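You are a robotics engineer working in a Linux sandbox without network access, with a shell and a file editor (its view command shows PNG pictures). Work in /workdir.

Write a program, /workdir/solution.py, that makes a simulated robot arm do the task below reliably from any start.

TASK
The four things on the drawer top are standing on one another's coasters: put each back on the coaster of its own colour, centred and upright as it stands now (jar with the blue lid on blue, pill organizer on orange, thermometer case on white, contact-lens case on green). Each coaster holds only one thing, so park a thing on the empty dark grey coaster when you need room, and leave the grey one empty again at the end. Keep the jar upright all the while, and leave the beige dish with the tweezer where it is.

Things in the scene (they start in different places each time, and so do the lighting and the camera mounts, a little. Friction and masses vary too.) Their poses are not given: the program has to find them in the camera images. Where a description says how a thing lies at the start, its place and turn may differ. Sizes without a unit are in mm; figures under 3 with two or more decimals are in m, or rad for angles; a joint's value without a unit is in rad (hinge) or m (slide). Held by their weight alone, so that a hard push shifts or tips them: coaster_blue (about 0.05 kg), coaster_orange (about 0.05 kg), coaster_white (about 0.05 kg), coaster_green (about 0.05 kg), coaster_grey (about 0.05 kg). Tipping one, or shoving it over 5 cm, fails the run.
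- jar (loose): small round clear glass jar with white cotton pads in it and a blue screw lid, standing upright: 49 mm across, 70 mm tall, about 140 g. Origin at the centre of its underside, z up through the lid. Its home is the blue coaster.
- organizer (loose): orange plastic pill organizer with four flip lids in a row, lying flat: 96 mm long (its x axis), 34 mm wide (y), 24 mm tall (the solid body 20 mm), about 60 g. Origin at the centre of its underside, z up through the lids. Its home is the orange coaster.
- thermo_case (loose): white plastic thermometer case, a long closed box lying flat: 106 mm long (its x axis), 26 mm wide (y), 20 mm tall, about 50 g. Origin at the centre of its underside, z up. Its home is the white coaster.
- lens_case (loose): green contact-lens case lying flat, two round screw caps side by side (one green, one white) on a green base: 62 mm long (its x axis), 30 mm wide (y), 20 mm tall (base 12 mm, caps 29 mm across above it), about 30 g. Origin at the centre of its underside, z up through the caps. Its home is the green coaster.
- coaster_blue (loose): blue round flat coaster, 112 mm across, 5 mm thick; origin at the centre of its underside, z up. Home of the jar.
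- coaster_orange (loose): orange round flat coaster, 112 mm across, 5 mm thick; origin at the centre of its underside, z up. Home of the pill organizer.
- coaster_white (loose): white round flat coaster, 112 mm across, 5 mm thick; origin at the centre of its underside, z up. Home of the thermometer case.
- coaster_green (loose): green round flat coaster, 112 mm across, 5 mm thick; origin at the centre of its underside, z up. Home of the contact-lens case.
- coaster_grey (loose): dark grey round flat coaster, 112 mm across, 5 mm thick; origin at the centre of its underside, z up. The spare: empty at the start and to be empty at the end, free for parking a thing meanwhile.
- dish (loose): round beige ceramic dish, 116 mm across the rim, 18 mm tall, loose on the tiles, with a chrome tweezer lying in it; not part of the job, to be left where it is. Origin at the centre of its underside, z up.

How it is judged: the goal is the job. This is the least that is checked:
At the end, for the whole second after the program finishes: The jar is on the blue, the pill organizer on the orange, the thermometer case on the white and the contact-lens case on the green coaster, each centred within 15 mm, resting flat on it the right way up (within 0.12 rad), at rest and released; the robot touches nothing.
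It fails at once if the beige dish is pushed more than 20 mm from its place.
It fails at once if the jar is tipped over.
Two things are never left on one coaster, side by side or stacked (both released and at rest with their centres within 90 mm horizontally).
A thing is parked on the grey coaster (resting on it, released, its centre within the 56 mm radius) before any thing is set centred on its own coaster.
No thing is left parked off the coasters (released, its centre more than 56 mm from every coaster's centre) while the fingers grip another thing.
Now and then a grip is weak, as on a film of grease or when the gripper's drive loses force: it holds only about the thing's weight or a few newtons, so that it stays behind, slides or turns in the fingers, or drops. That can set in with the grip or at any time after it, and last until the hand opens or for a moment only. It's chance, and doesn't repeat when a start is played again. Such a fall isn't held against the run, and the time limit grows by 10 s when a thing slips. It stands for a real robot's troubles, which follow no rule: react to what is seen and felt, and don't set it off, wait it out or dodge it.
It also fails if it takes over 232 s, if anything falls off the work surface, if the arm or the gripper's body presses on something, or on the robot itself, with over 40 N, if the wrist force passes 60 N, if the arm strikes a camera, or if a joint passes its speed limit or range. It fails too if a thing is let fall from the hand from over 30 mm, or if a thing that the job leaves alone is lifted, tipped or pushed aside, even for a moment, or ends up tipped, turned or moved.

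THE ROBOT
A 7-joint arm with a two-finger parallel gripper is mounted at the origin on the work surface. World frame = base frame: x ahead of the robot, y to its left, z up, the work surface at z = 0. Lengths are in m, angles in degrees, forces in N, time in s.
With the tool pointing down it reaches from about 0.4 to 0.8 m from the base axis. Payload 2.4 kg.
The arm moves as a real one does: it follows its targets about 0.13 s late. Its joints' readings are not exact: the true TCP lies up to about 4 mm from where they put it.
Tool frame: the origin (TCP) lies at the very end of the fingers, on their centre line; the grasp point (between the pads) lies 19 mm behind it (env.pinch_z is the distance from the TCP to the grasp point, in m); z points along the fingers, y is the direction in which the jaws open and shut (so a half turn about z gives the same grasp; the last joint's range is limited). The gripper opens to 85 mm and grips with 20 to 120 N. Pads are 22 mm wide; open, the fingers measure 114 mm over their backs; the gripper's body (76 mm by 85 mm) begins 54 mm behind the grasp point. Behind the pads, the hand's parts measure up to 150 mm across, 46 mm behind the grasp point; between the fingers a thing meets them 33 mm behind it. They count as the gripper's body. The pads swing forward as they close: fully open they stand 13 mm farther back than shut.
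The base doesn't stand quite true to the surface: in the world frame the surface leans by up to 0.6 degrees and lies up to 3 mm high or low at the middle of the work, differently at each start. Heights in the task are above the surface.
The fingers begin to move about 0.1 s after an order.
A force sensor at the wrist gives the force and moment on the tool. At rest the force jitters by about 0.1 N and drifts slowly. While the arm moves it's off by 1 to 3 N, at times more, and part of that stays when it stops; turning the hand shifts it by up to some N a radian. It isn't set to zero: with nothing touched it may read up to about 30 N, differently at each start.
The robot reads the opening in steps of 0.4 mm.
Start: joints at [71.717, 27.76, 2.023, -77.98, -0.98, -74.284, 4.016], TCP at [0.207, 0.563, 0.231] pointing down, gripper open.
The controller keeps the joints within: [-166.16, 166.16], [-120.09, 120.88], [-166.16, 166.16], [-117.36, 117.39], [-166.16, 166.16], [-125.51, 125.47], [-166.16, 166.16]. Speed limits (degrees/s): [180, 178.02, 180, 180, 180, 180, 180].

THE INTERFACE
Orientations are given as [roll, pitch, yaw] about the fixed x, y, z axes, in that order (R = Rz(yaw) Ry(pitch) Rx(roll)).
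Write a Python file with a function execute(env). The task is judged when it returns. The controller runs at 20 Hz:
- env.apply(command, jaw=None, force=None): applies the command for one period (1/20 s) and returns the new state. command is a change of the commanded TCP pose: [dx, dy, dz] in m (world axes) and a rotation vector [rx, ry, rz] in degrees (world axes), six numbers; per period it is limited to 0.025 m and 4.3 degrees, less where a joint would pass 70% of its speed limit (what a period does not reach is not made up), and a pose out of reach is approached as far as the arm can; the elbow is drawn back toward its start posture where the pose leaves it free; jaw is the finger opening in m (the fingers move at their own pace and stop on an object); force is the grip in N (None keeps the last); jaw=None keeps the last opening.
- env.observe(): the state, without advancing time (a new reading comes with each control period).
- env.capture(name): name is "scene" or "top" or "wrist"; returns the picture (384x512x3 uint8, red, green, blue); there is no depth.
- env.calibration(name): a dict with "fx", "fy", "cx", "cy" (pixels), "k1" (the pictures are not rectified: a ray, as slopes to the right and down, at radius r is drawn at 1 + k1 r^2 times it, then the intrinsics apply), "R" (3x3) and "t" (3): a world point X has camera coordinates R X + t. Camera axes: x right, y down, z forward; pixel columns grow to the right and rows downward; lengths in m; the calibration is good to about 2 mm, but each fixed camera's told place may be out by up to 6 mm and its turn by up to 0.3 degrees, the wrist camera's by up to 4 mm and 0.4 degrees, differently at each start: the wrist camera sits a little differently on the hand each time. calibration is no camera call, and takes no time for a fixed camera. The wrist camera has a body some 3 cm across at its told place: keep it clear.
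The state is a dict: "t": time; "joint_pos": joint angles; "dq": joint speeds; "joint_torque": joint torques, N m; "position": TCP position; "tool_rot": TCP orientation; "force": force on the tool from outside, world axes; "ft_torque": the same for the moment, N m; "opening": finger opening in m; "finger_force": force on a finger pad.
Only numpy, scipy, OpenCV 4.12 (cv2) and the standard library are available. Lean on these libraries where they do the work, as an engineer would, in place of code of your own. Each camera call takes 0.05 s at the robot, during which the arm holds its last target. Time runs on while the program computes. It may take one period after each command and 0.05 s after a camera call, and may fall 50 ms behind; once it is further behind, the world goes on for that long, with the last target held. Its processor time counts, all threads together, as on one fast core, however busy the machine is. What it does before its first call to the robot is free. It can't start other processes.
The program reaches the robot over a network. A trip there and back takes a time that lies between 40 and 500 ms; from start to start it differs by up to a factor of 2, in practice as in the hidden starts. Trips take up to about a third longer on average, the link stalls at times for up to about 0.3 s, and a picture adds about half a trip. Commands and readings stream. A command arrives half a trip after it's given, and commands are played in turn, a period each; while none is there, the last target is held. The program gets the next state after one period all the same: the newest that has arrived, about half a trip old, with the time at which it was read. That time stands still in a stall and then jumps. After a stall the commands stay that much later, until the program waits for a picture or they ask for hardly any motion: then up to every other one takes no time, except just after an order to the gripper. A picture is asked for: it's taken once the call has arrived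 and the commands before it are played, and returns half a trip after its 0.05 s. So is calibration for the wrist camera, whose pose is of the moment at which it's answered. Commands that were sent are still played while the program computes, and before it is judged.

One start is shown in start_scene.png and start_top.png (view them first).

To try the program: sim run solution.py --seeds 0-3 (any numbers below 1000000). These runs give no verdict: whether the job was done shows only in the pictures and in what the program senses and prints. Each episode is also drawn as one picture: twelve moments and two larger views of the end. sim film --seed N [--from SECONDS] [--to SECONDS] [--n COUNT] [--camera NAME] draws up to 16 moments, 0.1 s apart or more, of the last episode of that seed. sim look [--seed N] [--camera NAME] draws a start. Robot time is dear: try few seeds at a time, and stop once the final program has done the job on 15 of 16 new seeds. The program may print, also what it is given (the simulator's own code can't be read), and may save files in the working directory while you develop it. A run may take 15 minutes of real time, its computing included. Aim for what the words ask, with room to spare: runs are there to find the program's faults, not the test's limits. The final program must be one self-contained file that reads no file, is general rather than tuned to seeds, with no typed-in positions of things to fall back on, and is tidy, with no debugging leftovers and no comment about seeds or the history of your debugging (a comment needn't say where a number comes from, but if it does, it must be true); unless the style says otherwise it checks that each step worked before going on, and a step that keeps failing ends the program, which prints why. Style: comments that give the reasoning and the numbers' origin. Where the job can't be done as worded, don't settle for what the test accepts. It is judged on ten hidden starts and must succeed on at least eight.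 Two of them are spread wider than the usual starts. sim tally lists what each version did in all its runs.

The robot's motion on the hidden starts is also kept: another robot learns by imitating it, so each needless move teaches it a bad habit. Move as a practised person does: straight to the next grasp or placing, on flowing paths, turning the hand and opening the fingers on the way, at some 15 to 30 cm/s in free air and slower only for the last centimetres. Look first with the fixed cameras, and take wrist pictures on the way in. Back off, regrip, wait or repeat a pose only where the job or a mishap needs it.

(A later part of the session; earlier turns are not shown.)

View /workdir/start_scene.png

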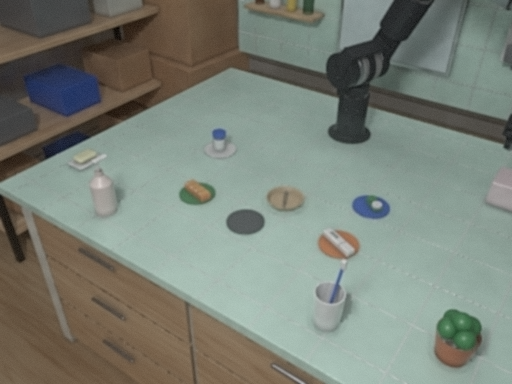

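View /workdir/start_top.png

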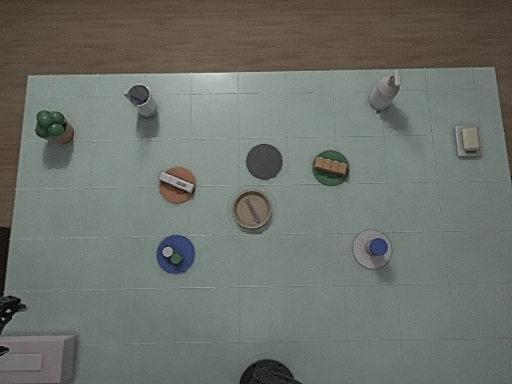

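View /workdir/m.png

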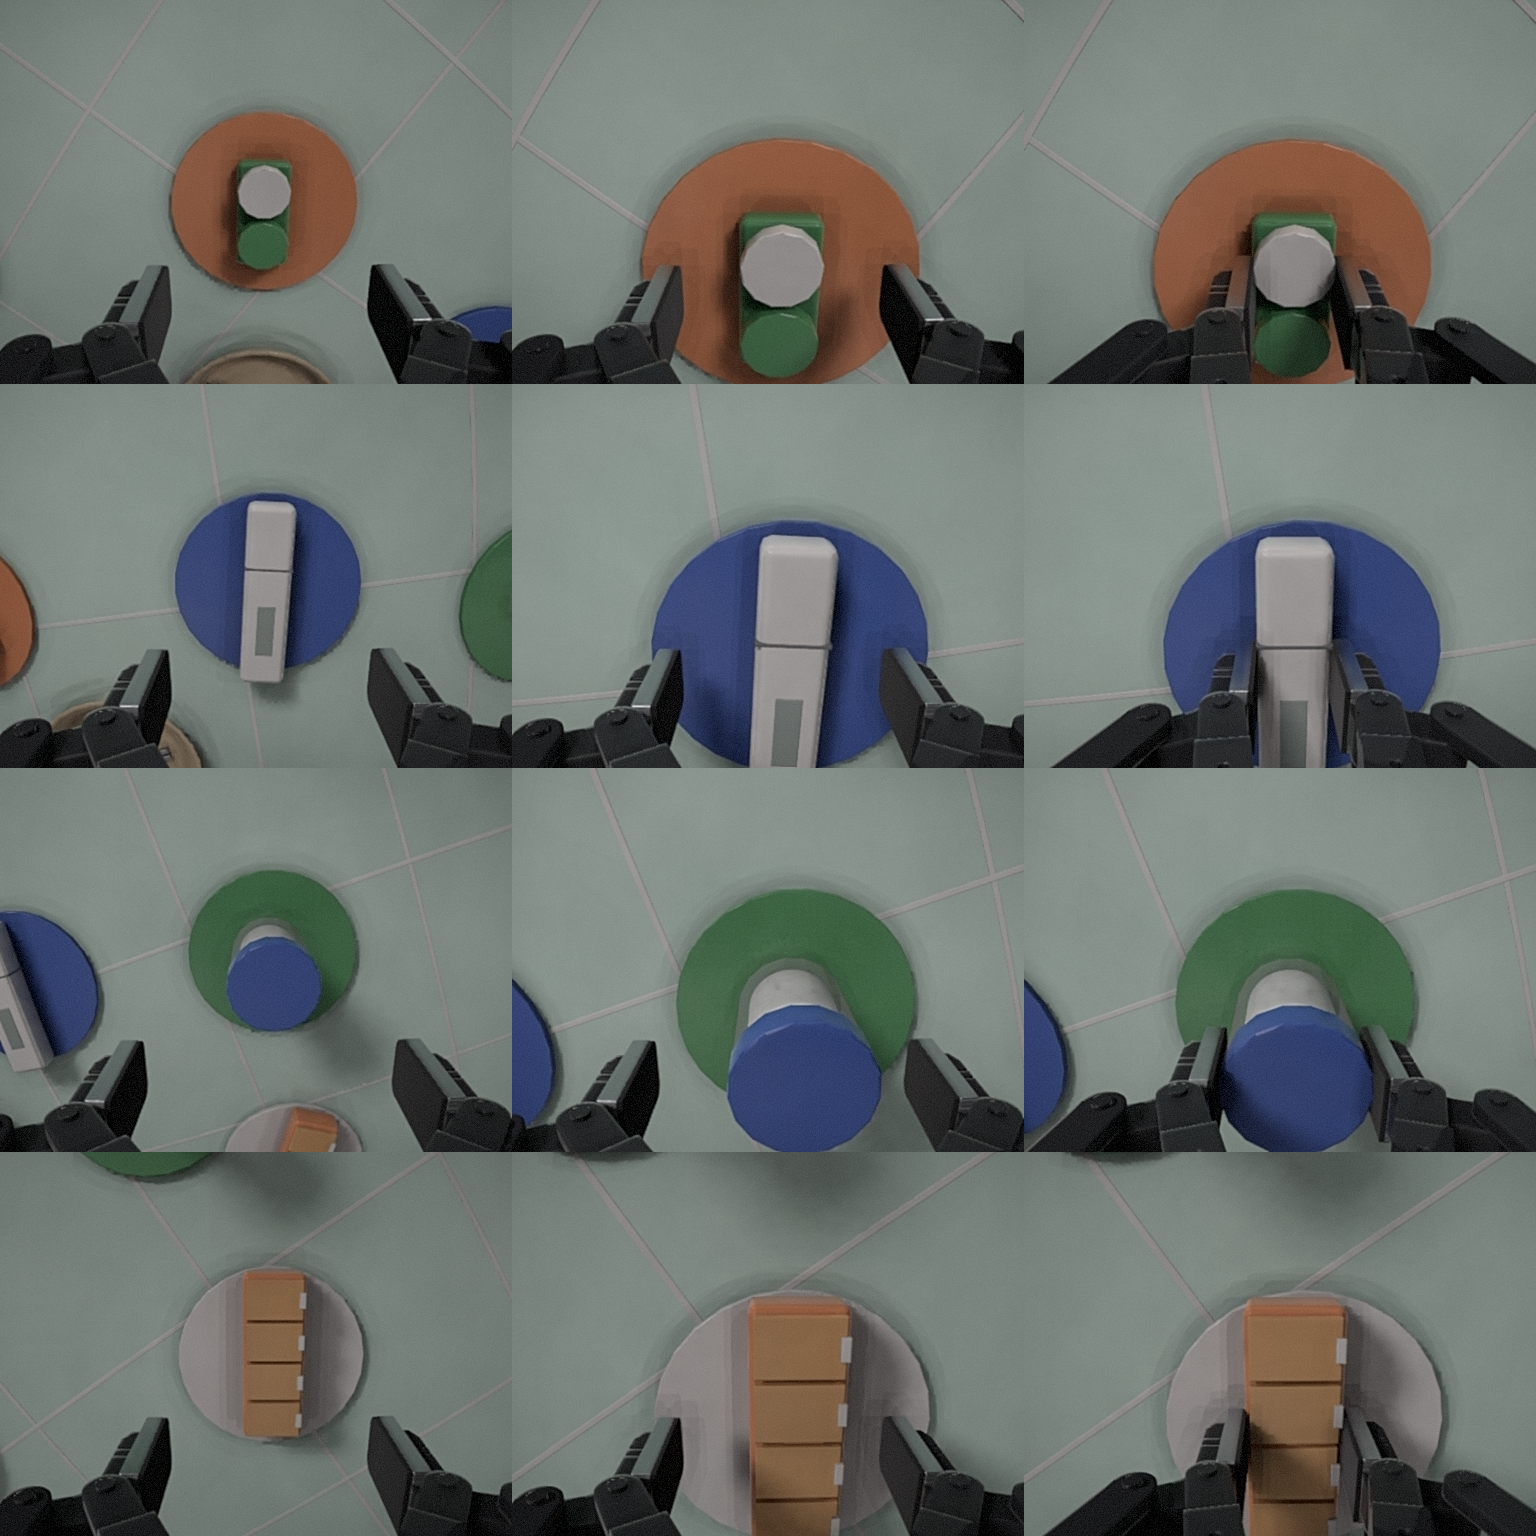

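```bash
cd /workdir; python3 -c "
import pickle,cv2,numpy as np
from scipy.spatial.transform import Rotation as Ro
cal,s0,log,pics=pickle.load(open('data/p1.pkl','rb'))
for c,k,s in log[190:]:
  if s['opening']<.055: print(s['t'],s['position'].round(4),k.get('jaw'),round(s['opening'],4),round(s['finger_force'],1),s['force'].round(1))
Rt=Ro.from_euler('xyz',s0['tool_rot'],degrees=True).as_matrix(); R=np.array(cal['R'])
print(R@Rt, Rt.T@(-R.T@cal['t']-s0['position']))
"
```

View /workdir/pics/film_5_0.png

```text
12.1917 [ 0.5892 -0.0956  0.0163] 0 0.042 0.0 [  7.6   2.5 -11.7]
12.2417 [ 0.5892 -0.0956  0.0163] 0 0.0345 0.0 [  7.6   2.6 -11.8]
12.2917 [ 0.5892 -0.0957  0.0164] 0 0.0269 0.2 [  7.4   2.2 -11.4]
12.3333 [ 0.5895 -0.0958  0.0166] 0 0.0248 41.1 [ 8.   3.5 -5.8]
12.3583 [ 0.5895 -0.0958  0.0167] 0 0.0248 40.2 [  7.7   2.7 -11.8]
12.4083 [ 0.5894 -0.0957  0.0166] 0 0.0248 40.5 [ 7.7  2.8 -9.5]
12.475 [ 0.5894 -0.0957  0.0166] 0 0.0248 40.5 [ 7.5  2.7 -9.6]
12.5333 [ 0.5894 -0.0957  0.0166] 0 0.0248 40.6 [ 7.4  2.9 -8.8]
12.5833 [ 0.5893 -0.0957  0.0165] 0 0.0255 14.8 [  7.8   2.7 -10.2]
12.6417 [ 0.5892 -0.0957  0.0163] 0 0.0255 10.7 [  7.8   2.7 -10.4]
13.1417 [ 0.5891 -0.0956  0.0163] 0.07 0.0258 10.1 [  7.8   2.7 -11.2]
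13.175 [ 0.5891 -0.0956  0.0163] 0.07 0.0258 10.1 [  7.7   2.7 -11.2]
13.2 [ 0.5891 -0.0957  0.0163] 0.07 0.0258 10.1 [  7.7   2.7 -11.2]
13.25 [ 0.5891 -0.0956  0.0163] 0.07 0.0258 10.1 [  7.7   2.7 -11.1]
13.3333 [ 0.5891 -0.0956  0.0163] 0.07 0.0258 10.1 [  7.6   2.7 -11.2]
13.375 [ 0.5891 -0.0956  0.0163] 0.07 0.0258 10.1 [  7.7   2.7 -11.2]
13.425 [ 0.5891 -0.0956  0.0163] 0.07 0.0258 10.1 [  7.4   2.7 -10.9]
13.4833 [ 0.5891 -0.0957  0.0163] 0.07 0.028 0.0 [  7.3   2.7 -11.4]
13.5333 [ 0.589  -0.0957  0.0163] 0.07 0.0352 0.0 [  7.4   2.7 -11.5]
13.5667 [ 0.589  -0.0957  0.0163] 0.07 0.0402 0.0 [  7.3   2.6 -11.4]
13.6167 [ 0.589  -0.0957  0.0163] 0.07 0.0477 0.0 [  7.4   2.6 -11.5]
18.2167 [ 0.552  -0.2669  0.045 ] 0 0.0485 4.6 [ 7.2  1.1 -7.5]
18.2667 [ 0.5523 -0.2669  0.0453] 0 0.0474 41.2 [  7.    1.4 -12.6]
18.3167 [ 0.5523 -0.2668  0.0453] 0 0.0474 41.1 [  7.8   1.1 -10.3]
18.3667 [ 0.5523 -0.2667  0.0453] 0 0.0474 41.1 [  7.7   0.9 -10.9]
18.375 [ 0.5523 -0.2668  0.0453] 0 0.0474 41.1 [  7.7   1.  -10.8]
18.375 [ 0.5523 -0.2668  0.0453] 0 0.0474 41.1 [  7.7   1.  -10.8]
18.5167 [ 0.5523 -0.2667  0.0453] 0 0.0474 41.1 [  7.8   0.8 -10.8]
18.5667 [ 0.5523 -0.2667  0.0453] 0 0.0474 41.1 [  7.8   0.9 -10.7]
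18.625 [ 0.5522 -0.2667  0.0453] 0 0.0474 41.1 [  7.8   0.9 -11.2]
19.1167 [ 0.5521 -0.2666  0.0453] 0.085 0.0474 41.1 [  7.9   1.  -11.2]
19.175 [ 0.5521 -0.2666  0.0453] 0.085 0.0474 41.1 [  7.9   1.1 -11.3]
19.225 [ 0.5521 -0.2666  0.0453] 0.085 0.0474 41.1 [  7.9   1.  -11.3]
19.3167 [ 0.5522 -0.2666  0.0453] 0.085 0.0474 41.1 [  7.7   1.2 -11.5]
19.3583 [ 0.5522 -0.2666  0.0453] 0.085 0.0474 41.1 [  7.6   1.2 -11.6]
19.4083 [ 0.5522 -0.2666  0.0453] 0.085 0.0474 41.1 [  7.6   1.2 -11.4]
19.4583 [ 0.5521 -0.2666  0.0453] 0.085 0.0488 0.0 [  7.2   1.4 -11.6]
24.3417 [ 0.3842 -0.2318  0.0166] 0 0.0327 41.0 [6.7 1.  6.4]
24.3833 [ 0.3843 -0.2318  0.0166] 0 0.0327 41.0 [6.8 1.1 6.1]
24.4333 [ 0.3843 -0.2318  0.0166] 0 0.0327 41.0 [6.9 1.2 6.1]
24.4833 [ 0.3843 -0.2318  0.0166] 0 0.0327 41.0 [6.9 1.3 6. ]
24.5 [ 0.3843 -0.2318  0.0166] 0 0.0327 41.0 [6.8 1.1 6.1]
24.5667 [ 0.3843 -0.2318  0.0166] 0 0.0327 41.0 [6.8 1.2 6.1]
24.6083 [ 0.3843 -0.2318  0.0166] 0 0.0327 41.0 [6.9 1.3 6.2]
25.1333 [ 0.3843 -0.2318  0.0166] 0.07 0.0327 41.0 [6.8 1.3 6.1]
25.1833 [ 0.3843 -0.2318  0.0166] 0.07 0.0327 41.0 [6.7 1.2 6.1]
25.2417 [ 0.3843 -0.2318  0.0166] 0.07 0.0327 41.0 [6.8 1.2 6.2]
25.2917 [ 0.3843 -0.2318  0.0166] 0.07 0.0327 41.0 [6.8 1.2 6.2]
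25.3167 [ 0.3842 -0.2318  0.0166] 0.07 0.0327 41.0 [6.8 1.2 6.1]
25.3167 [ 0.3842 -0.2318  0.0166] 0.07 0.0327 41.0 [6.8 1.2 6.1]
25.3667 [ 0.3843 -0.2318  0.0166] 0.07 0.0327 41.0 [6.7 1.2 6.1]
25.4833 [ 0.3841 -0.2317  0.0164] 0.07 0.0398 0.0 [  7.4   0.3 -11. ]
25.5333 [ 0.3841 -0.2316  0.0163] 0.07 0.0474 0.0 [  7.1   0.1 -11.1]
25.5833 [ 0.3841 -0.2315  0.0163] 0.07 0.0546 0.0 [  7.1   0.2 -11.5]
[[ 7.34734807e-05  9.99999967e-01  2.45491034e-04]
 [-9.56789288e-01  1.41683046e-04 -2.90782115e-01]
 [-2.90782140e-01 -2.13518417e-04  9.56789267e-01]] [ 0.07372262 -0.0048046  -0.14262459]
```

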